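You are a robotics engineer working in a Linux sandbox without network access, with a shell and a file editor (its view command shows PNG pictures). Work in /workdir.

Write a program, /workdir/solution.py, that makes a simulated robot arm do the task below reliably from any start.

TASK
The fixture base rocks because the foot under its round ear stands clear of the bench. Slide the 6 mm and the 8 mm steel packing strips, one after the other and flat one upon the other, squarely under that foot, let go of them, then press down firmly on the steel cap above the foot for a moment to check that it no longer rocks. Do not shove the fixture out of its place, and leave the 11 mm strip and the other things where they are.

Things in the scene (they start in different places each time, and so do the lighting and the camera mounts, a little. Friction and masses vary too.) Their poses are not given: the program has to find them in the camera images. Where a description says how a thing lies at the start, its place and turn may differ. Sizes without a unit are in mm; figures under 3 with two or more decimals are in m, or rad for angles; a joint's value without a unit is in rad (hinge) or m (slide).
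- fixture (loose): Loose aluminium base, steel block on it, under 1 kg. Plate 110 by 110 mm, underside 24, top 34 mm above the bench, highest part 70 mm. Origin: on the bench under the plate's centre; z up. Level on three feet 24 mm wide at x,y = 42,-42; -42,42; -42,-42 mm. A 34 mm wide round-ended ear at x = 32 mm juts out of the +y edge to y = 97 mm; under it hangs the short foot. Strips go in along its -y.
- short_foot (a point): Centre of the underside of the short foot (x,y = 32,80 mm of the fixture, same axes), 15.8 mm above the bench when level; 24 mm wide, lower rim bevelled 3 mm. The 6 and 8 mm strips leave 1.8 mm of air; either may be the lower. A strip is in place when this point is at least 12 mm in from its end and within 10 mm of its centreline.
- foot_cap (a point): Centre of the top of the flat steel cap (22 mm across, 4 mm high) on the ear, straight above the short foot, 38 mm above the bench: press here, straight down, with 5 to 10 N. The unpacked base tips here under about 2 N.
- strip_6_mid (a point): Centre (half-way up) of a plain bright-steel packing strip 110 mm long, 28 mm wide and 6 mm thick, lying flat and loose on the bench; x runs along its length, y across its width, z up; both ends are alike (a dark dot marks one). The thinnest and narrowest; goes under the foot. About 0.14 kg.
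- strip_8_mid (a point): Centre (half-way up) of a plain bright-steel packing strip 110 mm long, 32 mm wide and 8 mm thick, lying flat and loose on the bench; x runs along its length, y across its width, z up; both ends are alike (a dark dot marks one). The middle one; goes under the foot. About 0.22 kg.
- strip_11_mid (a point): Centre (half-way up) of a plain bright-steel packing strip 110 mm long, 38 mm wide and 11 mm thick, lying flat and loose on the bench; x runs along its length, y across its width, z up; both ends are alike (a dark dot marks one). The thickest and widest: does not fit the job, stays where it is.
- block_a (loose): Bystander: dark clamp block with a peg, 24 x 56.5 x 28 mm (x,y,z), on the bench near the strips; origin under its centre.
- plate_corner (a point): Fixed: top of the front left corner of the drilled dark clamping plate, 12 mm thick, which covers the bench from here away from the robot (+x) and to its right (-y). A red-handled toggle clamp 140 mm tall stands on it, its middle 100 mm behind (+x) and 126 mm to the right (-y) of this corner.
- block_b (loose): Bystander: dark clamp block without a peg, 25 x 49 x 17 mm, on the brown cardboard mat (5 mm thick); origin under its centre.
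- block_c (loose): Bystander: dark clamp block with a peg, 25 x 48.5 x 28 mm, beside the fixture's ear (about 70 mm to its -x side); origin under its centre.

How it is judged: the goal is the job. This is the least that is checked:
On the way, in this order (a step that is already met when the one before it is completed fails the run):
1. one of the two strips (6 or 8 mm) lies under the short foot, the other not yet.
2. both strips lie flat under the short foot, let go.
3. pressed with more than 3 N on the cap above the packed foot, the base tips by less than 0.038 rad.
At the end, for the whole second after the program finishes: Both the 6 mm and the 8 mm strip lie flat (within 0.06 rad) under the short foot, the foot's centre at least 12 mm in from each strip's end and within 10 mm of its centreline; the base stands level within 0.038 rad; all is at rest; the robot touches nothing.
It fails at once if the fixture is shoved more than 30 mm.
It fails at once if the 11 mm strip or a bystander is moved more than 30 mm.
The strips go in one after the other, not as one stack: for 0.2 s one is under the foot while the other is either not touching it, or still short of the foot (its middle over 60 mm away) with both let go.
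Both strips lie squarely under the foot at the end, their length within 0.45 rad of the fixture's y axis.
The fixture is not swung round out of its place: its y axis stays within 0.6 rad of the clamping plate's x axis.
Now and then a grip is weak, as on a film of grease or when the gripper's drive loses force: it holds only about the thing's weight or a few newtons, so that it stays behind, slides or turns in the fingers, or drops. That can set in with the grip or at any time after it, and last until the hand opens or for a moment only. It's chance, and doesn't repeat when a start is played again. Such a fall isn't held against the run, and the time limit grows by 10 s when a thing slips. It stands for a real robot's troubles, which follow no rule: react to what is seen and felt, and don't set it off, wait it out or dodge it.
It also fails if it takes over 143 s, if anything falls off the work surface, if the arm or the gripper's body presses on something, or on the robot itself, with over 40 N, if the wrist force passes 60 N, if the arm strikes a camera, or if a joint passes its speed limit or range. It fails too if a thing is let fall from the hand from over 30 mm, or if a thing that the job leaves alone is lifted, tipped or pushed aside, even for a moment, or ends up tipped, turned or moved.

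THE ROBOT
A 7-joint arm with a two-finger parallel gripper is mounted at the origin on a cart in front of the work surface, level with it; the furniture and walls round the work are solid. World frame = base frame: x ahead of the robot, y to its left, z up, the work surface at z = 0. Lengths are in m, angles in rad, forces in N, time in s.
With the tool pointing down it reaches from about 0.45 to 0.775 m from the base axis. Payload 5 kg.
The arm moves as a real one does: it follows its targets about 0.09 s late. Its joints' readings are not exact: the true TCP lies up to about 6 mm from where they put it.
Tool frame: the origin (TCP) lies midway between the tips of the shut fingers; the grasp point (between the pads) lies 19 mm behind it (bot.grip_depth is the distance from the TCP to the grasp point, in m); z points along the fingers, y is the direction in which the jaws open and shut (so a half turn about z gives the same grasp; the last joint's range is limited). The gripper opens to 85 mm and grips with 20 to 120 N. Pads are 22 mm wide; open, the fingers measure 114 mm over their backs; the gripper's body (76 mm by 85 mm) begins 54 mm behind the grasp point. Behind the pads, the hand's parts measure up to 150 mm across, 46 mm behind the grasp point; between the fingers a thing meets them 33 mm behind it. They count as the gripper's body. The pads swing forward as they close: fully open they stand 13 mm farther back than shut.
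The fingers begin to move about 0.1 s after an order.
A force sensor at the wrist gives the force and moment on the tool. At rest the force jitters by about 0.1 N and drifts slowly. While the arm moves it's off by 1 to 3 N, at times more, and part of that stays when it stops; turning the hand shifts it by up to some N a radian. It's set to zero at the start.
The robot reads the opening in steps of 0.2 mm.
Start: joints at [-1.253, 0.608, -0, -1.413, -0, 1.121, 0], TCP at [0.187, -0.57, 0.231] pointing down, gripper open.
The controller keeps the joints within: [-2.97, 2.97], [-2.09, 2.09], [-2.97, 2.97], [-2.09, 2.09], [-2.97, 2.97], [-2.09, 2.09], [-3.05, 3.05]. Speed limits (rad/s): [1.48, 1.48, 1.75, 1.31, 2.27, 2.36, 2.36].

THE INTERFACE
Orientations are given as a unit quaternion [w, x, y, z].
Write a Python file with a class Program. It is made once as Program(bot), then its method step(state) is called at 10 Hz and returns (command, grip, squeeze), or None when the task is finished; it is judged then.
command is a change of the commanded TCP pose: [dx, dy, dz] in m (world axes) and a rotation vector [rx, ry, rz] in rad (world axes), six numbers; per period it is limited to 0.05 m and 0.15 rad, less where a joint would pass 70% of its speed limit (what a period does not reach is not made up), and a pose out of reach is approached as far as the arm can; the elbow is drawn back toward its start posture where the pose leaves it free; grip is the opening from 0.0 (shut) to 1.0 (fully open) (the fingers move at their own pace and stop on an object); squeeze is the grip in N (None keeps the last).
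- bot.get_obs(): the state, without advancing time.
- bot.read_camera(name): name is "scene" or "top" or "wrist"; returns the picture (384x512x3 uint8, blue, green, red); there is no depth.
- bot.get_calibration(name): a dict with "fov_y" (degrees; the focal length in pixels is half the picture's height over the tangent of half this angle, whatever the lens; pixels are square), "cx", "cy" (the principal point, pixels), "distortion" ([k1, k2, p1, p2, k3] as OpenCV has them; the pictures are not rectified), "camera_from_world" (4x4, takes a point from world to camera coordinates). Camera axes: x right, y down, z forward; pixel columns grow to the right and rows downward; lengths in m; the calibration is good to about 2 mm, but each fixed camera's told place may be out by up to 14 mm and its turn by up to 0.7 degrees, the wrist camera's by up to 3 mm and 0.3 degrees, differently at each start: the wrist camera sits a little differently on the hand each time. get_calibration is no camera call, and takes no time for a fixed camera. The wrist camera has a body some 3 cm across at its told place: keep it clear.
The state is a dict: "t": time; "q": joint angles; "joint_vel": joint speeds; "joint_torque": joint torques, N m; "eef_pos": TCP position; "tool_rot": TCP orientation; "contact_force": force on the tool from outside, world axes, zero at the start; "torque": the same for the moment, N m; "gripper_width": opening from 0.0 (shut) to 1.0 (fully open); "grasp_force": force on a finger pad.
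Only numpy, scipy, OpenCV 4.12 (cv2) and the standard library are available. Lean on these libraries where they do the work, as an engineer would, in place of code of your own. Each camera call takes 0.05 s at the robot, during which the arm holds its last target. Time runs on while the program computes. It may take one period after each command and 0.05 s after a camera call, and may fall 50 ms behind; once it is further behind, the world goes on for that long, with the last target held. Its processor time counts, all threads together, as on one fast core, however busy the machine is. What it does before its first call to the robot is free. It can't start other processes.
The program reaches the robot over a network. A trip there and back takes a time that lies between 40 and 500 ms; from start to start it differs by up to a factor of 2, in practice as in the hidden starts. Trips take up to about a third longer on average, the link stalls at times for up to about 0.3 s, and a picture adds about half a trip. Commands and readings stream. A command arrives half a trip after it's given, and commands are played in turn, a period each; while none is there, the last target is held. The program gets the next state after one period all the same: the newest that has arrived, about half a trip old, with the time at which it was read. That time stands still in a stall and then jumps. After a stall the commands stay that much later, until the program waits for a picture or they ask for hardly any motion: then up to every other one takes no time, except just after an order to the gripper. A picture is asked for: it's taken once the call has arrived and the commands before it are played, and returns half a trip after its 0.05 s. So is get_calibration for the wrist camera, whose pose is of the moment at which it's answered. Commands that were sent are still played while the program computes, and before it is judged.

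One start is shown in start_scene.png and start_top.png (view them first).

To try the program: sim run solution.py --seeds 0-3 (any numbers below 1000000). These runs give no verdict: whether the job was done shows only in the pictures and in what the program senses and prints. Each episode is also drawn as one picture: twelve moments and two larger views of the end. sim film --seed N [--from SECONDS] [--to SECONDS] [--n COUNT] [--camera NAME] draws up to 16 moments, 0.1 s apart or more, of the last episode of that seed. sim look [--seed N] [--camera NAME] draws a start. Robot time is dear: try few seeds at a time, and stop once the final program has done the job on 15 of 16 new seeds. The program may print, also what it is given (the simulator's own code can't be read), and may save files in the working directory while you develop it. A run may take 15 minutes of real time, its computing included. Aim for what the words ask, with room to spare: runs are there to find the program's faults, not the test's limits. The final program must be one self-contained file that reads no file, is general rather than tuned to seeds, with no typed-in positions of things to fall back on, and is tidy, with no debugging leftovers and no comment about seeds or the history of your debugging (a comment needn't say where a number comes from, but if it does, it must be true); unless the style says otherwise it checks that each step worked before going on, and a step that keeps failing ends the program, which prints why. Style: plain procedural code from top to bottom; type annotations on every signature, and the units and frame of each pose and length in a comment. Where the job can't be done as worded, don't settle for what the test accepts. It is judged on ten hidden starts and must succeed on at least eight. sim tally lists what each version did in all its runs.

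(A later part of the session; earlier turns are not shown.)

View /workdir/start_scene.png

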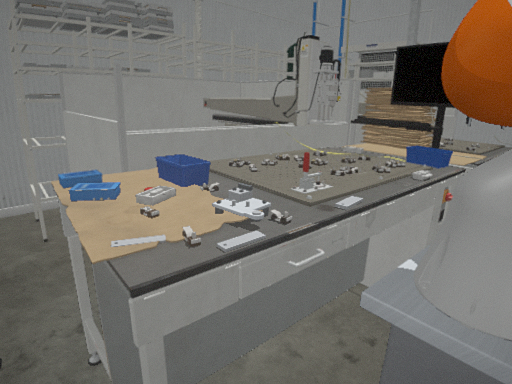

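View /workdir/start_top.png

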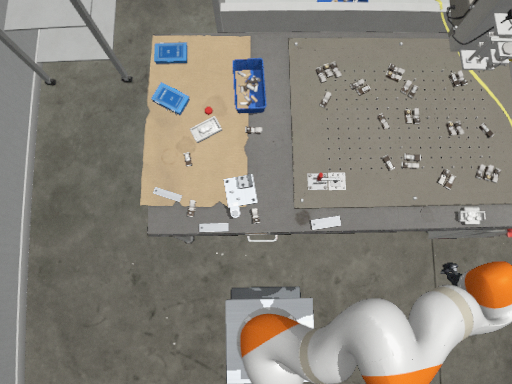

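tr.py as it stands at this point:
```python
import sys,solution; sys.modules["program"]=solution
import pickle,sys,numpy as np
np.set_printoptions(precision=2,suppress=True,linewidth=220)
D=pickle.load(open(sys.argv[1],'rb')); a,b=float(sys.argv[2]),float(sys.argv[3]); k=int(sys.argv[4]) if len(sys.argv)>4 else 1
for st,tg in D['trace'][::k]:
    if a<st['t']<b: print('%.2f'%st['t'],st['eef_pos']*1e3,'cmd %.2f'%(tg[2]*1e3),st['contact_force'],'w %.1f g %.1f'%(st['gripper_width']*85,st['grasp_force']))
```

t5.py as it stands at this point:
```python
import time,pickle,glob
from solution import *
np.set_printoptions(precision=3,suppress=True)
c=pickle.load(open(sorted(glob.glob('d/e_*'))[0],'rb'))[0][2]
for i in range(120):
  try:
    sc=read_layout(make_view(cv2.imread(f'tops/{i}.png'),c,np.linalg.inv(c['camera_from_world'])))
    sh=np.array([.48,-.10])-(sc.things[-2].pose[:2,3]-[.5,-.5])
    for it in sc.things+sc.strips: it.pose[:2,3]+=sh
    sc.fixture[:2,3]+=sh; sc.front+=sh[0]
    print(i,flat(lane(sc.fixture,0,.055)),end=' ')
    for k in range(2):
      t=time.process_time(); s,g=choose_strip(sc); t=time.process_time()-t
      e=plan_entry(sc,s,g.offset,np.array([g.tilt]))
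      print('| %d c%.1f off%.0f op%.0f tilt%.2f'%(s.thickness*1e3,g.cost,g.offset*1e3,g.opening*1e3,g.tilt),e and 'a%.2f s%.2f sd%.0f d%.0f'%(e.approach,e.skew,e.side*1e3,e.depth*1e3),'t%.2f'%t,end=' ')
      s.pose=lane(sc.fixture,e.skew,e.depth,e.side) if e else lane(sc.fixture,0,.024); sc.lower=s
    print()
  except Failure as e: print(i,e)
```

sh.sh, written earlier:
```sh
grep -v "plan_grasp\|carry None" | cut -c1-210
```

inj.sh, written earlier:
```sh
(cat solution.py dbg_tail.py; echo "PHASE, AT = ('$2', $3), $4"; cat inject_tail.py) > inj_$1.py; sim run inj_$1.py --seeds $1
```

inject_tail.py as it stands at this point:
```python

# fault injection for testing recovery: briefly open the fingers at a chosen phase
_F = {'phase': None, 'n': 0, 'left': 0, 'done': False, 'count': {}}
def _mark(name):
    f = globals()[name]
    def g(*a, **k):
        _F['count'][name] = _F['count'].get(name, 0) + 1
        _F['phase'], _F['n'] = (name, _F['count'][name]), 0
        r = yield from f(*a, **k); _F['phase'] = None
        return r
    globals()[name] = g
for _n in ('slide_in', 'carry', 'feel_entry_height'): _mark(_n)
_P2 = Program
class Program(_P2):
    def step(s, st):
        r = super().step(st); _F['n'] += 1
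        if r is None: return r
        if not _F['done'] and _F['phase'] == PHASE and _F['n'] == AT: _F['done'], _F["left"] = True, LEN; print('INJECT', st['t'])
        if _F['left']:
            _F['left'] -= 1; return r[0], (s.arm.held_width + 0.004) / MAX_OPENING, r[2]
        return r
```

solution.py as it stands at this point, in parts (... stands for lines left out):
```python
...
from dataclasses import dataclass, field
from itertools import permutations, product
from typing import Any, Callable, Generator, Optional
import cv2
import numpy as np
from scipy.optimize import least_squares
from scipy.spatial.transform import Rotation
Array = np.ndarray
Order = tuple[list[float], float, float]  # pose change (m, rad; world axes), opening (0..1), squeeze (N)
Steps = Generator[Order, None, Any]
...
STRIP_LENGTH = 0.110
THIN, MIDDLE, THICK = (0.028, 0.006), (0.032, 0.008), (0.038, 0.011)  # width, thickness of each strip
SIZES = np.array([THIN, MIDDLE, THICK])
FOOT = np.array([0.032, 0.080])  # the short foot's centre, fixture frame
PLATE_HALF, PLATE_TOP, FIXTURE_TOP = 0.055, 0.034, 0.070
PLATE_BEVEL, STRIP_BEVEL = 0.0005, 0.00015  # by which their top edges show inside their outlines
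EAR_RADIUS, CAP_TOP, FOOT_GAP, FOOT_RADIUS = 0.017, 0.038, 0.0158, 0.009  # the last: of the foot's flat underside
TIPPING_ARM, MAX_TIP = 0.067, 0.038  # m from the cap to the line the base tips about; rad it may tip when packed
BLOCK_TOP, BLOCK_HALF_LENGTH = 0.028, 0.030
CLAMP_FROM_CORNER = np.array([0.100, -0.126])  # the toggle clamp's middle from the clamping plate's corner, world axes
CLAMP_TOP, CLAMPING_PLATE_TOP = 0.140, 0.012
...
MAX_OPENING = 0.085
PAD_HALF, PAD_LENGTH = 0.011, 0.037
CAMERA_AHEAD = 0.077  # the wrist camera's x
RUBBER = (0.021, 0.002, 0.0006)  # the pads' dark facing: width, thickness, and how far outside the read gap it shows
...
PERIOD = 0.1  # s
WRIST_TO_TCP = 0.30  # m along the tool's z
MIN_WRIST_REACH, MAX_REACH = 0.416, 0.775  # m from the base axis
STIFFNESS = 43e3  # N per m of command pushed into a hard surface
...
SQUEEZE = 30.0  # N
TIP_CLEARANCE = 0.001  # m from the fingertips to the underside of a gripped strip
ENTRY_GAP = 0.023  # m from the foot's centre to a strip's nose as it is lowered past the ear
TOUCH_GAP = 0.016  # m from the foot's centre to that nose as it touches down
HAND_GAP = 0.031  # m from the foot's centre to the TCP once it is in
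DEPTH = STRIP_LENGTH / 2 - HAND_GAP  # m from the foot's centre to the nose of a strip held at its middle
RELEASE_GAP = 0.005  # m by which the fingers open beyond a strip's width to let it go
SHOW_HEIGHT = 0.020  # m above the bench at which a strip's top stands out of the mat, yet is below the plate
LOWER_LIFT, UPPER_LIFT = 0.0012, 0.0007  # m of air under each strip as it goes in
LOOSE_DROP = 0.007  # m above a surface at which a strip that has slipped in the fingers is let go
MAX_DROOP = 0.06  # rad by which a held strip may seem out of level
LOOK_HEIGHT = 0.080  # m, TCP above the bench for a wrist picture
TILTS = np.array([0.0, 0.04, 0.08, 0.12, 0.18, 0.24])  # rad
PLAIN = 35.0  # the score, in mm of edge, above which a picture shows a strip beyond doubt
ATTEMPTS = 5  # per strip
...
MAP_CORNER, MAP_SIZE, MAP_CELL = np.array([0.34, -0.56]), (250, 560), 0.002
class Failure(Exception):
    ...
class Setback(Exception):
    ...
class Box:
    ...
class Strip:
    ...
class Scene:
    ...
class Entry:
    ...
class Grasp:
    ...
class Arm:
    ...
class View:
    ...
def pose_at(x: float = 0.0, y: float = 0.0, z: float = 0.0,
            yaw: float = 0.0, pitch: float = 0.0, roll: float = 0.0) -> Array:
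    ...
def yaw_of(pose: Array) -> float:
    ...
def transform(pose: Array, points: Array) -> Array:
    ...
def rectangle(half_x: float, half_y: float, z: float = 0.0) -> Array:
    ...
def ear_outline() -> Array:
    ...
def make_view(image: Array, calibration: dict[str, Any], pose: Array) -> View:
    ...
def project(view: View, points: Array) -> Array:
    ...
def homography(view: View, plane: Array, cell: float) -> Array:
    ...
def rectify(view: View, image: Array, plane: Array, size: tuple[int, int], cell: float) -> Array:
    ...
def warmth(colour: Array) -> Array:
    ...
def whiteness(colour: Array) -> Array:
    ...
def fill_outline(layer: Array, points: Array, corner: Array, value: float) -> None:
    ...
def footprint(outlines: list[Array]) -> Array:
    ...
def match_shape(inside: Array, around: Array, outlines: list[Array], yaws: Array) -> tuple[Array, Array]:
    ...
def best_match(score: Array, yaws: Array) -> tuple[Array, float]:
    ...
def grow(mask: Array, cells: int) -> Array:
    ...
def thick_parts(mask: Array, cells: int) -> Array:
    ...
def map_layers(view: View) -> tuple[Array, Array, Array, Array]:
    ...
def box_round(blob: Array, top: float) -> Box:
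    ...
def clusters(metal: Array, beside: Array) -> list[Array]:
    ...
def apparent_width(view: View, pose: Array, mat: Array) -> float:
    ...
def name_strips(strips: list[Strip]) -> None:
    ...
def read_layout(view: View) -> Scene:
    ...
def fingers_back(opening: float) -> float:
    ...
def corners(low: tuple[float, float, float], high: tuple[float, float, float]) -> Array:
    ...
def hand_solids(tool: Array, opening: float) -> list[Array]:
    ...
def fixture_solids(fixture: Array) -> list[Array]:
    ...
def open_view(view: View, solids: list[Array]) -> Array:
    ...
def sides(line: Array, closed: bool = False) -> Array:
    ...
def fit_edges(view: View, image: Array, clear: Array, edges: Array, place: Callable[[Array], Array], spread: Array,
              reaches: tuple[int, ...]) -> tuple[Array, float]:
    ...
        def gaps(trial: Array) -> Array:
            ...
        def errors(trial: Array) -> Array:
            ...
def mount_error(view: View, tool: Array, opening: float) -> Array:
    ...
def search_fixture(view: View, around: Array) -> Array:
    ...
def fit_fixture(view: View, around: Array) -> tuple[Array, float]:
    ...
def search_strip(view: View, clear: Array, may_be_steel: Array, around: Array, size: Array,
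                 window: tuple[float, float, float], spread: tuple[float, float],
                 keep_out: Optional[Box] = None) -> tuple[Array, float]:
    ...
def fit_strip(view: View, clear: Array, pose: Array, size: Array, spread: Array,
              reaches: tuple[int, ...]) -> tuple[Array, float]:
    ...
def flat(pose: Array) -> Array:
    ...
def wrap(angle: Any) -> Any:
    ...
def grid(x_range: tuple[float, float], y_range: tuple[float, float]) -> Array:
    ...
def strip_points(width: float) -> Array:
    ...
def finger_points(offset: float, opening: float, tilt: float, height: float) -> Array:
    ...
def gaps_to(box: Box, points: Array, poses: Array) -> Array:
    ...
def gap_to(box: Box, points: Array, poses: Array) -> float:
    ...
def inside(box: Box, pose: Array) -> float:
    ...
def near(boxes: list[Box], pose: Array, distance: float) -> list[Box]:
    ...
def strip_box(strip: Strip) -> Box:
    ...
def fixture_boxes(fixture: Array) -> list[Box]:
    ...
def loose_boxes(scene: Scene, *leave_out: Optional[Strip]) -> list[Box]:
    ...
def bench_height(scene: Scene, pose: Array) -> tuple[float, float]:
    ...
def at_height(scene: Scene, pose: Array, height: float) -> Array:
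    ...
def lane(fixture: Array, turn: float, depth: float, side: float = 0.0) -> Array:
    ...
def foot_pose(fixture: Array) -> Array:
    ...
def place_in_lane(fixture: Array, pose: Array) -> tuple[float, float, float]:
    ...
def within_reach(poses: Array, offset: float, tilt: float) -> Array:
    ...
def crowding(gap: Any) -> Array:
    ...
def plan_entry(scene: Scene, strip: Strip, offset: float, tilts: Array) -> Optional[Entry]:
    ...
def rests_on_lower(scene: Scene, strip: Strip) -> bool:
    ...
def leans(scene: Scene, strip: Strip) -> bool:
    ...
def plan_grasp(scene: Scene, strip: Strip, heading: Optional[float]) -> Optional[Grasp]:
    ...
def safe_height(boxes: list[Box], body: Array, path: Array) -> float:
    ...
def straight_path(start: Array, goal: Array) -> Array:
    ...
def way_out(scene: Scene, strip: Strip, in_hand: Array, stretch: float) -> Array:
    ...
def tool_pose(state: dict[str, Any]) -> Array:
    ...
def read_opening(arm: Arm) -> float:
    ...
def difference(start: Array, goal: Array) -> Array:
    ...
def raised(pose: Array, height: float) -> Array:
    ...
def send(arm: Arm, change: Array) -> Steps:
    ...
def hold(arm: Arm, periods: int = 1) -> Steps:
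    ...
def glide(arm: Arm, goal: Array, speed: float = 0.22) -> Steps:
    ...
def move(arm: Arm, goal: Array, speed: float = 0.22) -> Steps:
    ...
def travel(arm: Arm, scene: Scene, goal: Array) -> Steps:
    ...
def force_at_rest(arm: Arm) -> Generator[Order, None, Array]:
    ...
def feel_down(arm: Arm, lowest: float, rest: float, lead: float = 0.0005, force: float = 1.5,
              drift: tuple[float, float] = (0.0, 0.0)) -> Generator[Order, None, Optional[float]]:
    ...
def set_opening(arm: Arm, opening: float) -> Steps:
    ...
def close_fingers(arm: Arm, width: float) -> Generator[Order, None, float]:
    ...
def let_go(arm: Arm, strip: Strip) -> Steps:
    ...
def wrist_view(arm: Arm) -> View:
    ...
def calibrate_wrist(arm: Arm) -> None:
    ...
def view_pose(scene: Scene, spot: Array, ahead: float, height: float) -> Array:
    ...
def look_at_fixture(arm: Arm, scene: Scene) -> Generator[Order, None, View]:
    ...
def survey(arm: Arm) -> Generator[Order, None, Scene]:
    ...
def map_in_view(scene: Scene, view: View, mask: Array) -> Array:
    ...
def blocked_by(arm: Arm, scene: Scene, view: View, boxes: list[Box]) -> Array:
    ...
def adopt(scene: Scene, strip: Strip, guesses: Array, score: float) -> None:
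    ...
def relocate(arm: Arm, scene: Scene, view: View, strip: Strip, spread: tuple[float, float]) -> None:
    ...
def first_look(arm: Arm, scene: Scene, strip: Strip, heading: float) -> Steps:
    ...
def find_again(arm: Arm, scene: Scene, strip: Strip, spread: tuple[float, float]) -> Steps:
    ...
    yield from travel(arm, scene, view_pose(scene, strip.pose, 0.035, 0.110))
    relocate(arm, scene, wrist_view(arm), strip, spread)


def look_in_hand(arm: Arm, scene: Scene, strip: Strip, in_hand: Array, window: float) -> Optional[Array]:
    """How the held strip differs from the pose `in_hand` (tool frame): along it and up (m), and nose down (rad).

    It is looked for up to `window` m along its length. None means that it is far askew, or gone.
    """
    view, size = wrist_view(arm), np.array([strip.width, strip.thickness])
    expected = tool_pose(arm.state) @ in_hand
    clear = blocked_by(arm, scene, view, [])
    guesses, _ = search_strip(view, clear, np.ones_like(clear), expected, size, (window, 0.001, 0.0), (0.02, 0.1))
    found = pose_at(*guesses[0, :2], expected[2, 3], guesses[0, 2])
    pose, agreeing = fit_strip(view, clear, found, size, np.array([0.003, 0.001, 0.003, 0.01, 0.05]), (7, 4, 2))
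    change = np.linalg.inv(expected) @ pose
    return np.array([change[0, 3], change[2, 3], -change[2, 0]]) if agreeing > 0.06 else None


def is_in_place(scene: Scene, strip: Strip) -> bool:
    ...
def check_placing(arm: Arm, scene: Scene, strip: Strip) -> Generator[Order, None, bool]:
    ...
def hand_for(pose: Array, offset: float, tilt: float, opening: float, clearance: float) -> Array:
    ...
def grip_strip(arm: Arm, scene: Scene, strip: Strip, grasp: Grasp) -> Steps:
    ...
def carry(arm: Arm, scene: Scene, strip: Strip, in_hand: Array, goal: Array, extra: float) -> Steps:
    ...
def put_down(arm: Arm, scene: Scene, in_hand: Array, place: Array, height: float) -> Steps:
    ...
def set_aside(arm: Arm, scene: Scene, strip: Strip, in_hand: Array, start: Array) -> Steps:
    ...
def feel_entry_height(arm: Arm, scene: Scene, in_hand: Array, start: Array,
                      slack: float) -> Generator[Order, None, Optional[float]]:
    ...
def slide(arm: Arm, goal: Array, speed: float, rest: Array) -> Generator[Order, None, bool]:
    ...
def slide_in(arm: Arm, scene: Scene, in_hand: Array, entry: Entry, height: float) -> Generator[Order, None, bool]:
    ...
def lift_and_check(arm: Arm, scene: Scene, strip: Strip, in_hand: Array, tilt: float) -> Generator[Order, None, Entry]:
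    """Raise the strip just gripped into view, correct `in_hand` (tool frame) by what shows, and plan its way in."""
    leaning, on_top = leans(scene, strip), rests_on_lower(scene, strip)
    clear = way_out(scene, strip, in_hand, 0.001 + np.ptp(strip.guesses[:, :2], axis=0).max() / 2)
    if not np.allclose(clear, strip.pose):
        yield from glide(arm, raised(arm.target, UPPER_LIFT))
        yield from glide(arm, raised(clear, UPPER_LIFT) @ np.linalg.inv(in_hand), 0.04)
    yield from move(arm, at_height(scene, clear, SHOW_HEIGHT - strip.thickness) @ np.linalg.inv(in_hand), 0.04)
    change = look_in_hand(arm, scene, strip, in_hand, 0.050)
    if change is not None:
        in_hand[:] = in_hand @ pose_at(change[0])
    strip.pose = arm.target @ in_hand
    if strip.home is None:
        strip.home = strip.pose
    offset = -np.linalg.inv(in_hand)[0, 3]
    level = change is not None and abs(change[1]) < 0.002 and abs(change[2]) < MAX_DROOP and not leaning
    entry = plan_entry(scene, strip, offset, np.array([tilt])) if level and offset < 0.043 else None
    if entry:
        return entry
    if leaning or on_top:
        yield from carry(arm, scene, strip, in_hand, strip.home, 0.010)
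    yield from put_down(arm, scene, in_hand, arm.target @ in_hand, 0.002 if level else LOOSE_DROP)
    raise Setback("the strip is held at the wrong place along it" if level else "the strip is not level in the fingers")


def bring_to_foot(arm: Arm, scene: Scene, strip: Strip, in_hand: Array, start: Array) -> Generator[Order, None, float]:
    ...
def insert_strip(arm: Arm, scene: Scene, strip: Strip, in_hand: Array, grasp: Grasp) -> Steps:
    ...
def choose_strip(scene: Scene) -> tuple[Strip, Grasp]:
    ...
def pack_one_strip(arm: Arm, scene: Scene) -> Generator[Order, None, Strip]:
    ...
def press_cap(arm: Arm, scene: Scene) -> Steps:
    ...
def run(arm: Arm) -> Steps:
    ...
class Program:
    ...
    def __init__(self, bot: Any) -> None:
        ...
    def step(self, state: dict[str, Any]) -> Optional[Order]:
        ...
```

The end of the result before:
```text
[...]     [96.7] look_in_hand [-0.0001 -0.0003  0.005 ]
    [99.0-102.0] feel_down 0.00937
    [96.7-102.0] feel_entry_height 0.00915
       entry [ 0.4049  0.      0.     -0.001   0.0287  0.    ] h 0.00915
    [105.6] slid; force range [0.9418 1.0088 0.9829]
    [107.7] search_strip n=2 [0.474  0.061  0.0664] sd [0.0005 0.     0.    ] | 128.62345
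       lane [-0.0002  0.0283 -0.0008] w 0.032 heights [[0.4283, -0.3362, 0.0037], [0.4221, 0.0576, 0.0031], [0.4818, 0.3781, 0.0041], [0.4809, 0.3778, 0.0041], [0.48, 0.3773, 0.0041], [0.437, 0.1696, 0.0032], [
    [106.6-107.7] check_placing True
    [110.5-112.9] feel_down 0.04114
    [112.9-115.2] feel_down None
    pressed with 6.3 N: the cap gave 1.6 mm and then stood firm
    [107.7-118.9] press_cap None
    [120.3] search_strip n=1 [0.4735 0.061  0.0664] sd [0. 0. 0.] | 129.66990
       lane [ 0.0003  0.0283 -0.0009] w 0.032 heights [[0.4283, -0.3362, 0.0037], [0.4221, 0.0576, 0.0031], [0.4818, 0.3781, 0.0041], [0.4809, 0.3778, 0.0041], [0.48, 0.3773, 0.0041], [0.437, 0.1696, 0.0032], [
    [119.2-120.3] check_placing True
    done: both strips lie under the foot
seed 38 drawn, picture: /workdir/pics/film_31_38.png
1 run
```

```bash
cd /workdir && python3 tr.py d/r_17992208311_4340.pkl 46.8 48.5 1; echo; python3 tr.py d/r_17992208311_4340.pkl 55.7 58.3 1; echo;  python3 tr.py d/r_17992208311_4340.pkl 65.6 67.1 1; echo; python3 tr.py d/r_17992206031_4231.pkl 53.5 56.2 1
```

```text
46.91 [481.79 378.09   4.29] cmd 4.29 [ 0.37  0.23 -0.4 ] w 45.5 g 0.0
47.02 [481.79 378.09   4.29] cmd 4.29 [ 0.45  0.04 -0.19] w 37.5 g 0.0
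47.12 [481.82 378.1    4.32] cmd 4.29 [-2.72 -2.25 22.06] w 30.8 g 30.1
47.22 [481.89 378.16   4.45] cmd 4.29 [-0.25 -0.16  5.3 ] w 30.8 g 29.6
47.30 [481.89 378.16   4.43] cmd 7.29 [ 0.49 -0.19  3.06] w 30.8 g 30.0
47.39 [481.85 378.13   4.35] cmd 13.29 [ 0.81  0.13 -0.09] w 31.6 g 6.0
47.49 [481.84 378.11   4.32] cmd 16.29 [0.46 0.3  0.17] w 31.6 g 4.1
47.62 [481.84 378.12   4.32] cmd 16.29 [0.62 0.58 0.51] w 31.6 g 4.1
47.71 [481.83 378.11   4.32] cmd 16.29 [ 0.88  0.5  -0.02] w 31.6 g 4.0
47.81 [481.75 378.05   5.84] cmd 16.29 [ 0.49 -0.03 -1.24] w 31.6 g 3.6
47.88 [481.73 378.03   8.9 ] cmd 16.29 [-0.29 -0.62 -0.81] w 31.6 g 2.6
47.99 [481.83 378.12  14.05] cmd 16.29 [ 0.96 -0.26  0.72] w 21.8 g 0.0
48.11 [481.86 378.14  16.2 ] cmd 16.29 [-0.18 -0.24  0.27] w 3.1 g 0.0
48.21 [481.81 378.1   16.3 ] cmd 16.29 [-0.18 -0.12  0.03] w 0.0 g 0.0
48.30 [481.79 378.09  16.29] cmd 16.29 [ 0.1  -0.2  -0.22] w 0.0 g 0.0
48.38 [481.79 378.09  16.29] cmd 16.29 [ 0.06 -0.17  0.05] w 0.0 g 0.0

55.82 [480.87 377.84   4.33] cmd 4.33 [-0.57 -0.12  0.46] w 34.3 g 0.0
55.94 [480.97 377.92   4.5 ] cmd 4.33 [-0.78 -0.74  5.86] w 30.8 g 29.6
56.03 [480.96 377.93   4.5 ] cmd 4.33 [-0.91 -0.73  5.54] w 30.8 g 29.6
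56.13 [480.97 377.92   4.5 ] cmd 7.33 [-0.79 -0.55  5.57] w 30.8 g 29.6
56.21 [480.97 377.92   4.5 ] cmd 13.33 [-0.46 -0.58  5.65] w 30.8 g 29.6
56.32 [480.97 377.92   4.5 ] cmd 16.33 [-0.62 -0.62  5.66] w 30.8 g 29.6
56.41 [480.97 377.92   4.5 ] cmd 16.33 [-0.87 -0.6   5.85] w 30.8 g 29.6
56.49 [480.97 377.92   4.5 ] cmd 16.33 [-0.4  -0.44  5.69] w 30.8 g 29.6
56.59 [480.78 377.78   5.63] cmd 16.33 [-0.29 -0.41 -2.26] w 30.8 g 29.9
56.71 [480.77 377.77  10.7 ] cmd 16.33 [ 0.18 -0.26 -0.5 ] w 31.4 g 10.1
56.84 [480.89 377.86  15.64] cmd 16.33 [ 0.21 -0.26 -1.07] w 30.0 g 31.5
56.86 [480.9  377.87  15.88] cmd 16.33 [ 0.09 -0.2  -1.06] w 30.0 g 31.5
56.94 [480.86 377.84  16.26] cmd 13.83 [-0.1  -0.28 -1.85] w 30.0 g 31.4
57.67 [480.81 377.81  16.27] cmd 11.33 [-0.29  0.1  -1.67] w 30.0 g 31.4
57.80 [480.82 377.81  16.27] cmd 11.33 [-0.14 -0.09 -1.82] w 30.0 g 31.4
57.91 [480.85 377.83  16.22] cmd 11.33 [ 0.04  0.27 -1.51] w 30.0 g 31.5
58.00 [480.86 377.84  14.82] cmd 11.33 [ 0.32  0.33 -1.92] w 30.0 g 31.4
58.07 [480.83 377.81  13.6 ] cmd 11.33 [ 0.19  0.33 -1.84] w 30.0 g 31.5
58.17 [480.79 377.78  11.67] cmd 11.33 [-0.04  0.07 -2.17] w 30.0 g 31.4

65.67 [479.97 377.34   4.32] cmd 4.32 [-0.13 -0.36  0.16] w 41.2 g 0.0
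65.81 [479.99 377.35   4.33] cmd 4.32 [1.94 0.93 1.11] w 32.6 g 0.0
65.91 [480.07 377.41   4.49] cmd 4.32 [-0.58 -0.39  5.61] w 30.8 g 29.6
66.01 [480.07 377.41   4.49] cmd 4.32 [-0.58 -0.53  5.54] w 30.8 g 29.6
66.11 [480.07 377.41   4.49] cmd 7.32 [-0.59 -0.33  5.44] w 30.8 g 29.6
66.18 [480.07 377.41   4.49] cmd 13.32 [-0.67 -0.35  5.53] w 30.8 g 29.6
66.28 [480.07 377.41   4.49] cmd 16.32 [-0.49 -0.39  5.56] w 30.8 g 29.6
66.38 [480.07 377.41   4.49] cmd 16.32 [-0.36 -0.39  5.65] w 30.8 g 29.6
66.48 [480.07 377.41   4.49] cmd 16.32 [-0.87 -0.14  5.56] w 30.8 g 29.6
66.61 [479.88 377.27   5.62] cmd 16.32 [-0.51 -0.1  -1.41] w 30.8 g 29.9
66.67 [479.84 377.24   8.03] cmd 16.32 [ 0.49  0.19 -2.35] w 30.8 g 29.9
66.80 [479.97 377.33  14.02] cmd 16.32 [ 0.74 -0.22 -1.68] w 30.8 g 29.9
66.91 [480.   377.35  16.14] cmd 16.32 [-0.15 -0.2  -1.22] w 30.8 g 29.9
67.00 [479.94 377.32  16.27] cmd 21.89 [-0.24 -0.36 -1.59] w 30.8 g 29.9

53.60 [487.46 348.08   4.24] cmd 4.24 [-0.1  -0.34 -0.58] w 42.2 g 0.0
53.73 [487.46 348.08   4.24] cmd 4.24 [-0.41 -0.31 -0.34] w 34.1 g 0.0
53.81 [487.54 348.17   4.4 ] cmd 4.24 [-1.27 -0.42  4.54] w 30.8 g 29.2
53.93 [487.54 348.16   4.4 ] cmd 4.24 [-1.27 -0.79  4.87] w 30.8 g 29.6
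54.02 [487.54 348.16   4.39] cmd 7.24 [-1.12 -0.52  4.68] w 30.8 g 29.6
54.12 [487.55 348.17   4.4 ] cmd 13.24 [-1.09 -0.31  4.99] w 30.8 g 29.6
54.22 [487.55 348.17   4.4 ] cmd 16.24 [-1.35 -0.37  4.7 ] w 30.8 g 29.6
54.32 [487.55 348.17   4.4 ] cmd 16.24 [-1.01 -0.45  4.58] w 30.8 g 29.6
54.37 [487.54 348.17   4.39] cmd 16.24 [-1.01 -0.47  4.8 ] w 30.8 g 29.6
54.53 [487.41 348.06   4.84] cmd 16.24 [-0.78 -0.57 -3.86] w 30.8 g 30.0
54.62 [487.31 347.97   7.54] cmd 16.24 [-0.38 -0.18 -3.06] w 30.8 g 30.0
54.73 [487.41 348.04  12.61] cmd 16.24 [ 0.41  0.07 -2.09] w 30.8 g 30.0
54.77 [487.44 348.06  14.21] cmd 16.24 [ 0.17  0.27 -2.91] w 30.8 g 30.0
54.87 [487.47 348.09  16.03] cmd 16.24 [-0.52 -0.55 -2.79] w 30.8 g 30.0
55.02 [487.4  348.04  16.16] cmd 12.74 [-0.41 -0.35 -3.05] w 30.8 g 30.0
55.71 [487.46 348.08  16.24] cmd 12.74 [-0.35 -0.51 -0.42] w 0.0 g 0.0
55.77 [487.46 348.09  16.24] cmd 12.74 [-0.59 -0.36 -0.39] w 0.0 g 0.0
55.88 [487.46 348.08  16.24] cmd 12.74 [-0.42 -0.6  -0.43] w 0.0 g 0.0
56.00 [487.54 348.13  15.57] cmd 12.74 [-0.09 -0.43  0.51] w 0.0 g 0.0
56.08 [487.47 348.1   13.6 ] cmd 12.74 [-0.26 -0.42 -0.99] w 0.0 g 0.0
```

```bash
cd /workdir && cat > e.py <<'EOF'
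exec(open('ed.py').read())
rep('''None means that it is far askew, or gone.
    """
''','''None means that it is far askew, gone, or weakly held.
    """
    if arm.state["grasp_force"] < 0.6 * SQUEEZE:
        return None
''')
rep('"the strip is not level in the fingers"','"the strip is not firm in the fingers"')
done()
EOF
python3 e.py; sed -i "s/        if _F\['left'\]:/        if _F['left'] and _F['phase'] == PHASE:/" inject_tail.py; (bash inj.sh 25 slide_in 1 16 99 & bash inj.sh 0 slide_in 2 24 99 & bash inj.sh 6 slide_in 2 32 99; wait ) | tee log.txt | bash sh.sh | grep -v "mount_err\|fit_fix"
```

```text
seed 25: ran (83.13 s, 1.53 s of it while the program computed)
  peaks (forces smoothed over 0.04 s; joint_speed as a share of its limit): {'wrist_N': 18.14, 'joint_speed': 0.66}
  printed:
    d/r_17992210067_4450.pkl
    [10.8] search_strip n=2 [ 0.4576  0.1246 -1.5708] sd [0.0001 0.     0.0125] | 248.95073
    [10.8] search_strip n=1 [ 0.4596  0.1236 -1.5708] sd [0. 0. 0.] | 59.22856
    [10.8] search_strip n=7 [ 0.4626  0.1226 -1.5708] sd [0.0001 0.0015 0.0124] | 17.32027
    [13.6-16.3] feel_down 0.00099
    [17.0-17.9] close_fingers 0.02673
    [18.9] search_strip n=2 [ 0.4575  0.1246 -1.5583] sd [0.     0.0005 0.    ] | 157.04716
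    [18.9] look_in_hand [ 0.0004 -0.0002  0.0048]
    [22.2] search_strip n=1 [0.4312 0.1044 0.0418] sd [0. 0. 0.] | 155.87917
    [22.2] look_in_hand [ 0.0002 -0.      0.0096]
    [24.6-28.1] feel_down 0.00373
    [22.2-28.1] feel_entry_height 0.00318
       entry [0.     0.     0.     0.     0.0424 0.    ] h 0.00318
    INJECT 29.5417
    [31.4] slid; force range [0.9928 0.9982 1.8815]
    [33.6] search_strip n=2 [0.4565 0.1055 0.0423] sd [0.0005 0.     0.    ] | 149.85434
       lane [-0.0013  0.002  -0.0002] w 0.028 heights [[0.4573, 0.1426, 0.0032], [0.4312, 0.1044, 0.0032]]
    [32.5-33.6] check_placing False
    34 s: the strip does not lie well under the foot
    [36.6-38.2] feel_down 0.00087
    [38.9-39.8] close_fingers 0.02673
       entry [ 0.     -0.0013  0.      0.      0.028   0.    ] h 0.00312
    [42.1] slid; force range [0.7095 0.5387 1.0375]
    [44.1] search_strip n=2 [0.482  0.1067 0.0436] sd [0.0005 0.     0.    ] | 125.77726
       lane [ 0.0013  0.0284 -0.0002] w 0.028 heights [[0.4573, 0.1426, 0.0032], [0.4312, 0.1044, 0.0032], [0.452, 0.1053, 0.0031]]
    [43.1-44.1] check_placing True
    [47.0] search_strip n=2 [ 0.4342  0.2887 -1.4508] sd [0.0025 0.0003 0.    ] | 81.74538
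    [47.0] search_strip n=2 [ 0.4312  0.2884 -1.4508] sd [0.0001 0.0005 0.    ] | 261.52923
    [47.0] search_strip n=2 [ 0.4343  0.2877 -1.4508] sd [0.003  0.0004 0.    ] | 73.99511
    [49.7-51.4] feel_down 0.00063
    [52.2-53.2] close_fingers 0.03081
    [54.1] search_strip n=1 [ 0.4312  0.2879 -1.4508] sd [0. 0. 0.] | 162.10745
    [54.1] look_in_hand [0.0002 0.0003 0.0005]
    [57.0] search_strip n=1 [0.4301 0.1046 0.0413] sd [0. 0. 0.] | 149.77917
    [57.0] look_in_hand [-0.0005 -0.0003  0.0002]
    [58.8-61.8] feel_down 0.00935
    [57.0-61.8] feel_entry_height 0.00914
       entry [ 0.0811  0.      0.     -0.0002  0.0422  0.    ] h 0.00914
    [65.8] slid; force range [1.9888 0.6667 1.4294]
    [68.0] search_strip n=2 [0.4963 0.1074 0.0423] sd [0.     0.0005 0.0125] | 106.79719
       lane [0.011  0.0424 0.0006] w 0.032 heights [[0.4573, 0.1426, 0.0032], [0.4312, 0.1044, 0.0032], [0.452, 0.1053, 0.0031], [0.4291, 0.3057, 0.0035]]
    [67.0-68.0] check_placing True
    [71.1-73.7] feel_down 0.04119
    [73.7-76.1] feel_down None
    pressed with 6.6 N: the cap gave 1.6 mm and then stood firm
    [68.0-79.8] press_cap None
    [81.1] search_strip n=2 [0.4963 0.1079 0.0548] sd [0.     0.0005 0.0125] | 102.64694
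       lane [-0.0001  0.0423 -0.0002] w 0.032 heights [[0.4573, 0.1426, 0.0032], [0.4312, 0.1044, 0.0032], [0.452, 0.1053, 0.0031], [0.4291, 0.3057, 0.0035]]
    [80.1-81.1] check_placing True
    done: both strips lie under the foot
seed 6: ran (91.58 s, 1.15 s of it while the program computed)
  peaks (forces smoothed over 0.04 s; joint_speed as a share of its limit): {'wrist_N': 18.51, 'joint_speed': 0.68}
  printed:
    d/r_17992210066_4449.pkl
    [9.6] search_strip n=1 [ 0.4139 -0.1955 -1.6208] sd [0. 0. 0.] | 254.70704
    [9.6] search_strip n=1 [ 0.4119 -0.1954 -1.6208] sd [0. 0. 0.] | 113.82040
    [9.6] search_strip n=3 [ 0.4189 -0.1957 -1.6208] sd [0.0001 0.0012 0.    ] | 16.18362
    [13.0-17.3] feel_down 0.00085
    [18.3-19.4] close_fingers 0.02673
    [20.6] search_strip n=1 [ 0.4139 -0.1955 -1.6208] sd [0. 0. 0.] | 135.56534
    [20.6] look_in_hand [0.0008 0.0009 0.0015]
    [24.7] search_strip n=1 [ 0.5085  0.1494 -1.037 ] sd [0. 0. 0.] | 136.11613
    [24.7] look_in_hand [-0.0003  0.0003 -0.0025]
    [27.7-32.7] feel_down 0.00433
    [24.7-32.7] feel_entry_height 0.00377
       entry [ 1.     -1.      0.      0.      0.0288  0.    ] h 0.00377
    [37.7] slid; force range [1.41   1.3653 1.7336]
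    [40.4] search_strip n=4 [ 0.5219  0.0838 -0.0369] sd [0.0004 0.0007 0.0177] | 44.53051
       lane [-0.0001  0.0281 -0.0002] w 0.028 heights [[0.4141, -0.1915, 0.0031], [0.5094, 0.1499, 0.0038]]
    [39.0-40.4] check_placing True
    [43.8] search_strip n=1 [ 0.4158  0.2764 -1.5358] sd [0. 0. 0.] | 85.90254
    [43.8] search_strip n=2 [ 0.4138  0.2764 -1.5358] sd [0.0005 0.     0.    ] | 259.72987
    [43.8] search_strip n=3 [ 0.4098  0.2752 -1.5358] sd [0.0028 0.0004 0.    ] | 37.39693
    [47.5-51.2] feel_down 0.00049
    [52.3-53.4] close_fingers 0.03081
    [54.5] search_strip n=1 [ 0.4133  0.2764 -1.5358] sd [0. 0. 0.] | 105.00886
    [54.5] look_in_hand [ 0.     -0.      0.0188]
    [57.3] search_strip n=4 [ 0.509   0.1501 -1.0375] sd [0.0005 0.0005 0.    ] | 114.38778
    [57.3] look_in_hand [0.0001 0.     0.0094]
    [60.0-64.5] feel_down 0.00979
    [57.3-64.5] feel_entry_height 0.00958
       entry [ 1.098  -1.      0.     -0.0002  0.028   0.    ] h 0.00958
    INJECT 67.625
    [70.5] slid; force range [1.8614 1.9894 3.6999]
    [73.1] search_strip n=4 [ 0.519   0.0833 -0.1618] sd [0.0011 0.0002 0.    ] | 31.29969
       lane [-0.1239  0.0237 -0.0047] w 0.032 heights [[0.4141, -0.1915, 0.0031], [0.5094, 0.1499, 0.0038], [0.4131, 0.2804, 0.0034]]
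    [71.8-73.1] check_placing True
    [76.7-79.8] feel_down 0.04150
    [79.8-83.0] feel_down None
    pressed with 6.6 N: the cap gave 1.7 mm and then stood firm
    [73.1-87.6] press_cap None
    [89.1] search_strip n=5 [ 0.5175  0.0835 -0.1618] sd [0.0014 0.0002 0.    ] | 37.12092
       lane [-0.1236  0.0238 -0.0048] w 0.032 heights [[0.4141, -0.1915, 0.0031], [0.5094, 0.1499, 0.0038], [0.4131, 0.2804, 0.0034]]
    [87.9-89.1] check_placing True
    done: both strips lie under the foot
seed 25 drawn, picture: /workdir/pics/film_33_25.png
1 run
seed 0: ran (99.46 s, 2.05 s of it while the program computed)
  peaks (forces smoothed over 0.04 s; joint_speed as a share of its limit): {'wrist_N': 16.74, 'joint_speed': 0.6}
  printed:
    d/r_17992210067_4445.pkl
    [11.1] search_strip n=1 [0.4732 0.2974 1.5108] sd [0. 0. 0.] | 253.70822
    [11.1] search_strip n=3 [0.4753 0.2983 1.5108] sd [0.0019 0.0001 0.0118] | 70.98353
    [11.1] search_strip n=4 [0.4783 0.2981 1.4858] sd [0.0001 0.0011 0.    ] | 108.69179
    [14.6-17.9] feel_down 0.00211
    [18.8-19.9] close_fingers 0.02673
    [21.1] search_strip n=1 [0.4733 0.2984 1.5108] sd [0. 0. 0.] | 133.89202
    [21.1] look_in_hand [0.0014 0.0004 0.0011]
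    [24.4] search_strip n=1 [0.4026 0.0554 0.6589] sd [0. 0. 0.] | 116.17425
    [24.4] look_in_hand [ 0.0001  0.0004 -0.0079]
    [27.4-34.9] feel_down 0.00423
    [24.4-34.9] feel_entry_height 0.00280
       entry [0.6877 0.15   0.     0.     0.0267 0.08  ] h 0.0028
    [38.5] slid; force range [1.2286 0.7492 1.1197]
    [40.9] search_strip n=2 [0.4382 0.0897 0.5085] sd [0.0004 0.0002 0.    ] | 122.59533
       lane [0.0015 0.0251 0.0006] w 0.028 heights [[0.473, 0.2934, 0.0035], [0.4026, 0.0554, 0.0028]]
    [39.7-40.9] check_placing True
    [44.3] search_strip n=3 [ 0.4222 -0.2938  1.5708] sd [0.0018 0.     0.0118] | 71.21443
    [44.3] search_strip n=1 [ 0.4242 -0.2948  1.5708] sd [0. 0. 0.] | 263.14180
    [44.3] search_strip n=2 [ 0.4282 -0.2948  1.5708] sd [0.0035 0.     0.    ] | 52.89168
    [48.0-52.3] feel_down 0.00107
    [53.2-54.1] close_fingers 0.03081
    [55.1] search_strip n=1 [ 0.4242 -0.2948  1.5708] sd [0. 0. 0.] | 138.12128
    [55.1] look_in_hand [ 0.0002  0.001  -0.0013]
    [58.9] search_strip n=1 [0.4037 0.0524 0.7079] sd [0. 0. 0.] | 108.53312
    [58.9] look_in_hand [-0.0005  0.0005 -0.0011]
    [61.4-65.0] feel_down 0.00989
    [58.9-65.0] feel_entry_height 0.00879
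       entry [0.9151 0.2    0.     0.0006 0.0255 0.08  ] h 0.00879
    INJECT 67.3417
    [69.4] slid; force range [1.0464 1.3041 2.9314]
    [71.9] search_strip n=2 [0.4165 0.0751 0.6319] sd [0.0004 0.0003 0.    ] | 130.82518
       lane [ 0.1255 -0.0008  0.0051] w 0.032 heights [[0.473, 0.2934, 0.0035], [0.4026, 0.0554, 0.0028], [0.4242, -0.2988, 0.0031]]
    [70.7-71.9] check_placing False
    72 s: the strip does not lie well under the foot
    [76.2-77.1] close_fingers 0.03081
       entry [0.8685 0.1255 0.     0.0005 0.0253 0.08  ] h 0.0088
    [80.2] slid; force range [0.9329 1.0538 1.0453]
    [82.7] search_strip n=2 [0.4374 0.0905 0.5065] sd [0.0004 0.0002 0.    ] | 133.22842
       lane [-0.0002  0.0258  0.0016] w 0.032 heights [[0.473, 0.2934, 0.0035], [0.4026, 0.0554, 0.0028], [0.4242, -0.2988, 0.0031]]
    [81.4-82.7] check_placing True
    [86.1-89.0] feel_down 0.04094
    [89.0-91.8] feel_down None
    pressed with 6.0 N: the cap gave 1.6 mm and then stood firm
    [82.7-95.6] press_cap None
    [97.1] search_strip n=2 [0.4379 0.0907 0.5065] sd [0.0004 0.0002 0.    ] | 135.04814
       lane [0.0002 0.0253 0.0016] w 0.032 heights [[0.473, 0.2934, 0.0035], [0.4026, 0.0554, 0.0028], [0.4242, -0.2988, 0.0031]]
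    [95.9-97.1] check_placing True
    done: both strips lie under the foot
seed 6 drawn, picture: /workdir/pics/film_34_6.png
1 run
seed 0 drawn, picture: /workdir/pics/film_32_0.png
1 run
```

View /workdir/pics/film_34_6.png

```bash
cd /workdir && sim tally | tail -12; python3 t5.py 2>&1 | cut -c1-170 | grep -n -i "None\|room\|fewer\|not in\|c[1-9][0-9]\.\|Error" 
```

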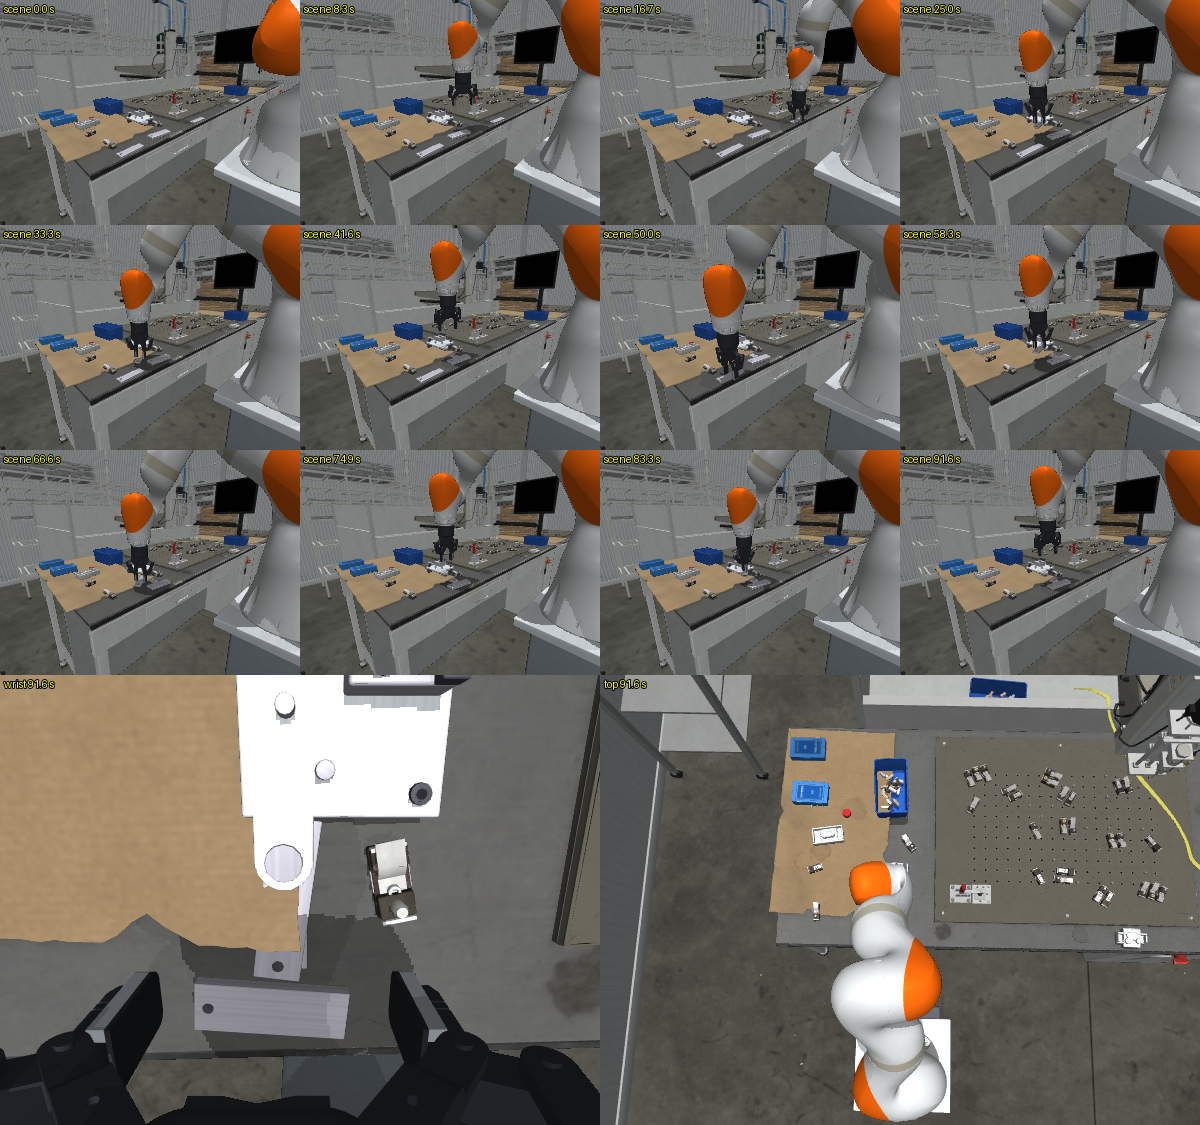

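```text
version 8, dbg.py: 6 runs, on seeds 0-1,6-7,20,25; peak wrist force 21 N, highest fall 0 mm, largest shift of a thing to be left alone 0 mm
version 9, dbg.py: 4 runs, on seeds 3,7,33,35; peak wrist force 20 N, highest fall 1 mm, largest shift of a thing to be left alone 0 mm
version 10, dbg.py: 4 runs, on seeds 5,35,38,51; peak wrist force 19 N, highest fall 0 mm, largest shift of a thing to be left alone 0 mm
version 11, dbg.py: 4 runs, on seeds 27,51,64,96; peak wrist force 20 N, highest fall 0 mm, largest shift of a thing to be left alone 0 mm
version 12, inj_6.py: 1 runs, on seeds 6; peak wrist force 24 N, highest fall 1 mm, largest shift of a thing to be left alone 0 mm
version 13, inj_38.py: 1 runs, on seeds 38; peak wrist force 16 N, highest fall 21 mm, largest shift of a thing to be left alone 0 mm
version 14, inj_3.py: 1 runs, on seeds 3; peak wrist force 16 N, highest fall 1 mm, largest shift of a thing to be left alone 0 mm
version 15, inj_38.py: 1 runs, on seeds 38; peak wrist force 22 N, highest fall 26 mm, largest shift of a thing to be left alone 0 mm
version 16, inj_25.py: 1 runs, on seeds 25; peak wrist force 18 N, highest fall 0 mm, largest shift of a thing to be left alone 0 mm
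version 17, inj_6.py: 1 runs, on seeds 6; peak wrist force 18 N, highest fall 0 mm, largest shift of a thing to be left alone 0 mm
version 18, inj_0.py: 1 runs, on seeds 0; peak wrist force 17 N, highest fall 0 mm, largest shift of a thing to be left alone 0 mm
The program as it stands hasn't run.
28:27 [ 0.549  0.085 -0.4  ] | 6 c12.5 off39 op44 tilt0.12 a0.35 s0.20 sd-4 d59 t1.98 | 8 c12.5 off39 op48 tilt0.12 a0.35 s0.20 sd-4 d59 t0.36 
42:41 fewer than three strips show in the top picture
54:53 [0.499 0.015 0.16 ] | 6 c30.9 off4 op44 tilt0.00 None t1.37 | 8 c31.0 off4 op48 tilt0.00 None t0.19 
82:81 fewer than three strips show in the top picture
117:116 [ 0.501  0.114 -0.08 ] | 6 c31.0 off4 op44 tilt0.00 None t1.81 | 8 c31.0 off4 op48 tilt0.00 None t0.29
```

```bash
cd /workdir && python3 -c "
import cv2,numpy as np
o=[cv2.resize(cv2.imread(f'tops/{i}.png')[130:250,130:350],None,fx=4,fy=4,interpolation=cv2.INTER_CUBIC) for i in (53,116,41,81)]
cv2.imwrite('m.png',np.vstack([np.hstack(o[:2]),np.hstack(o[2:])]))"; awk 'length>120{print FILENAME": "FNR": "length}' solution.py; python3 -m pyflakes solution.py; wc -l solution.py
```

View /workdir/m.png

```text
solution.py: 216: 121
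solution.py: 734: 124
1436 solution.py
```

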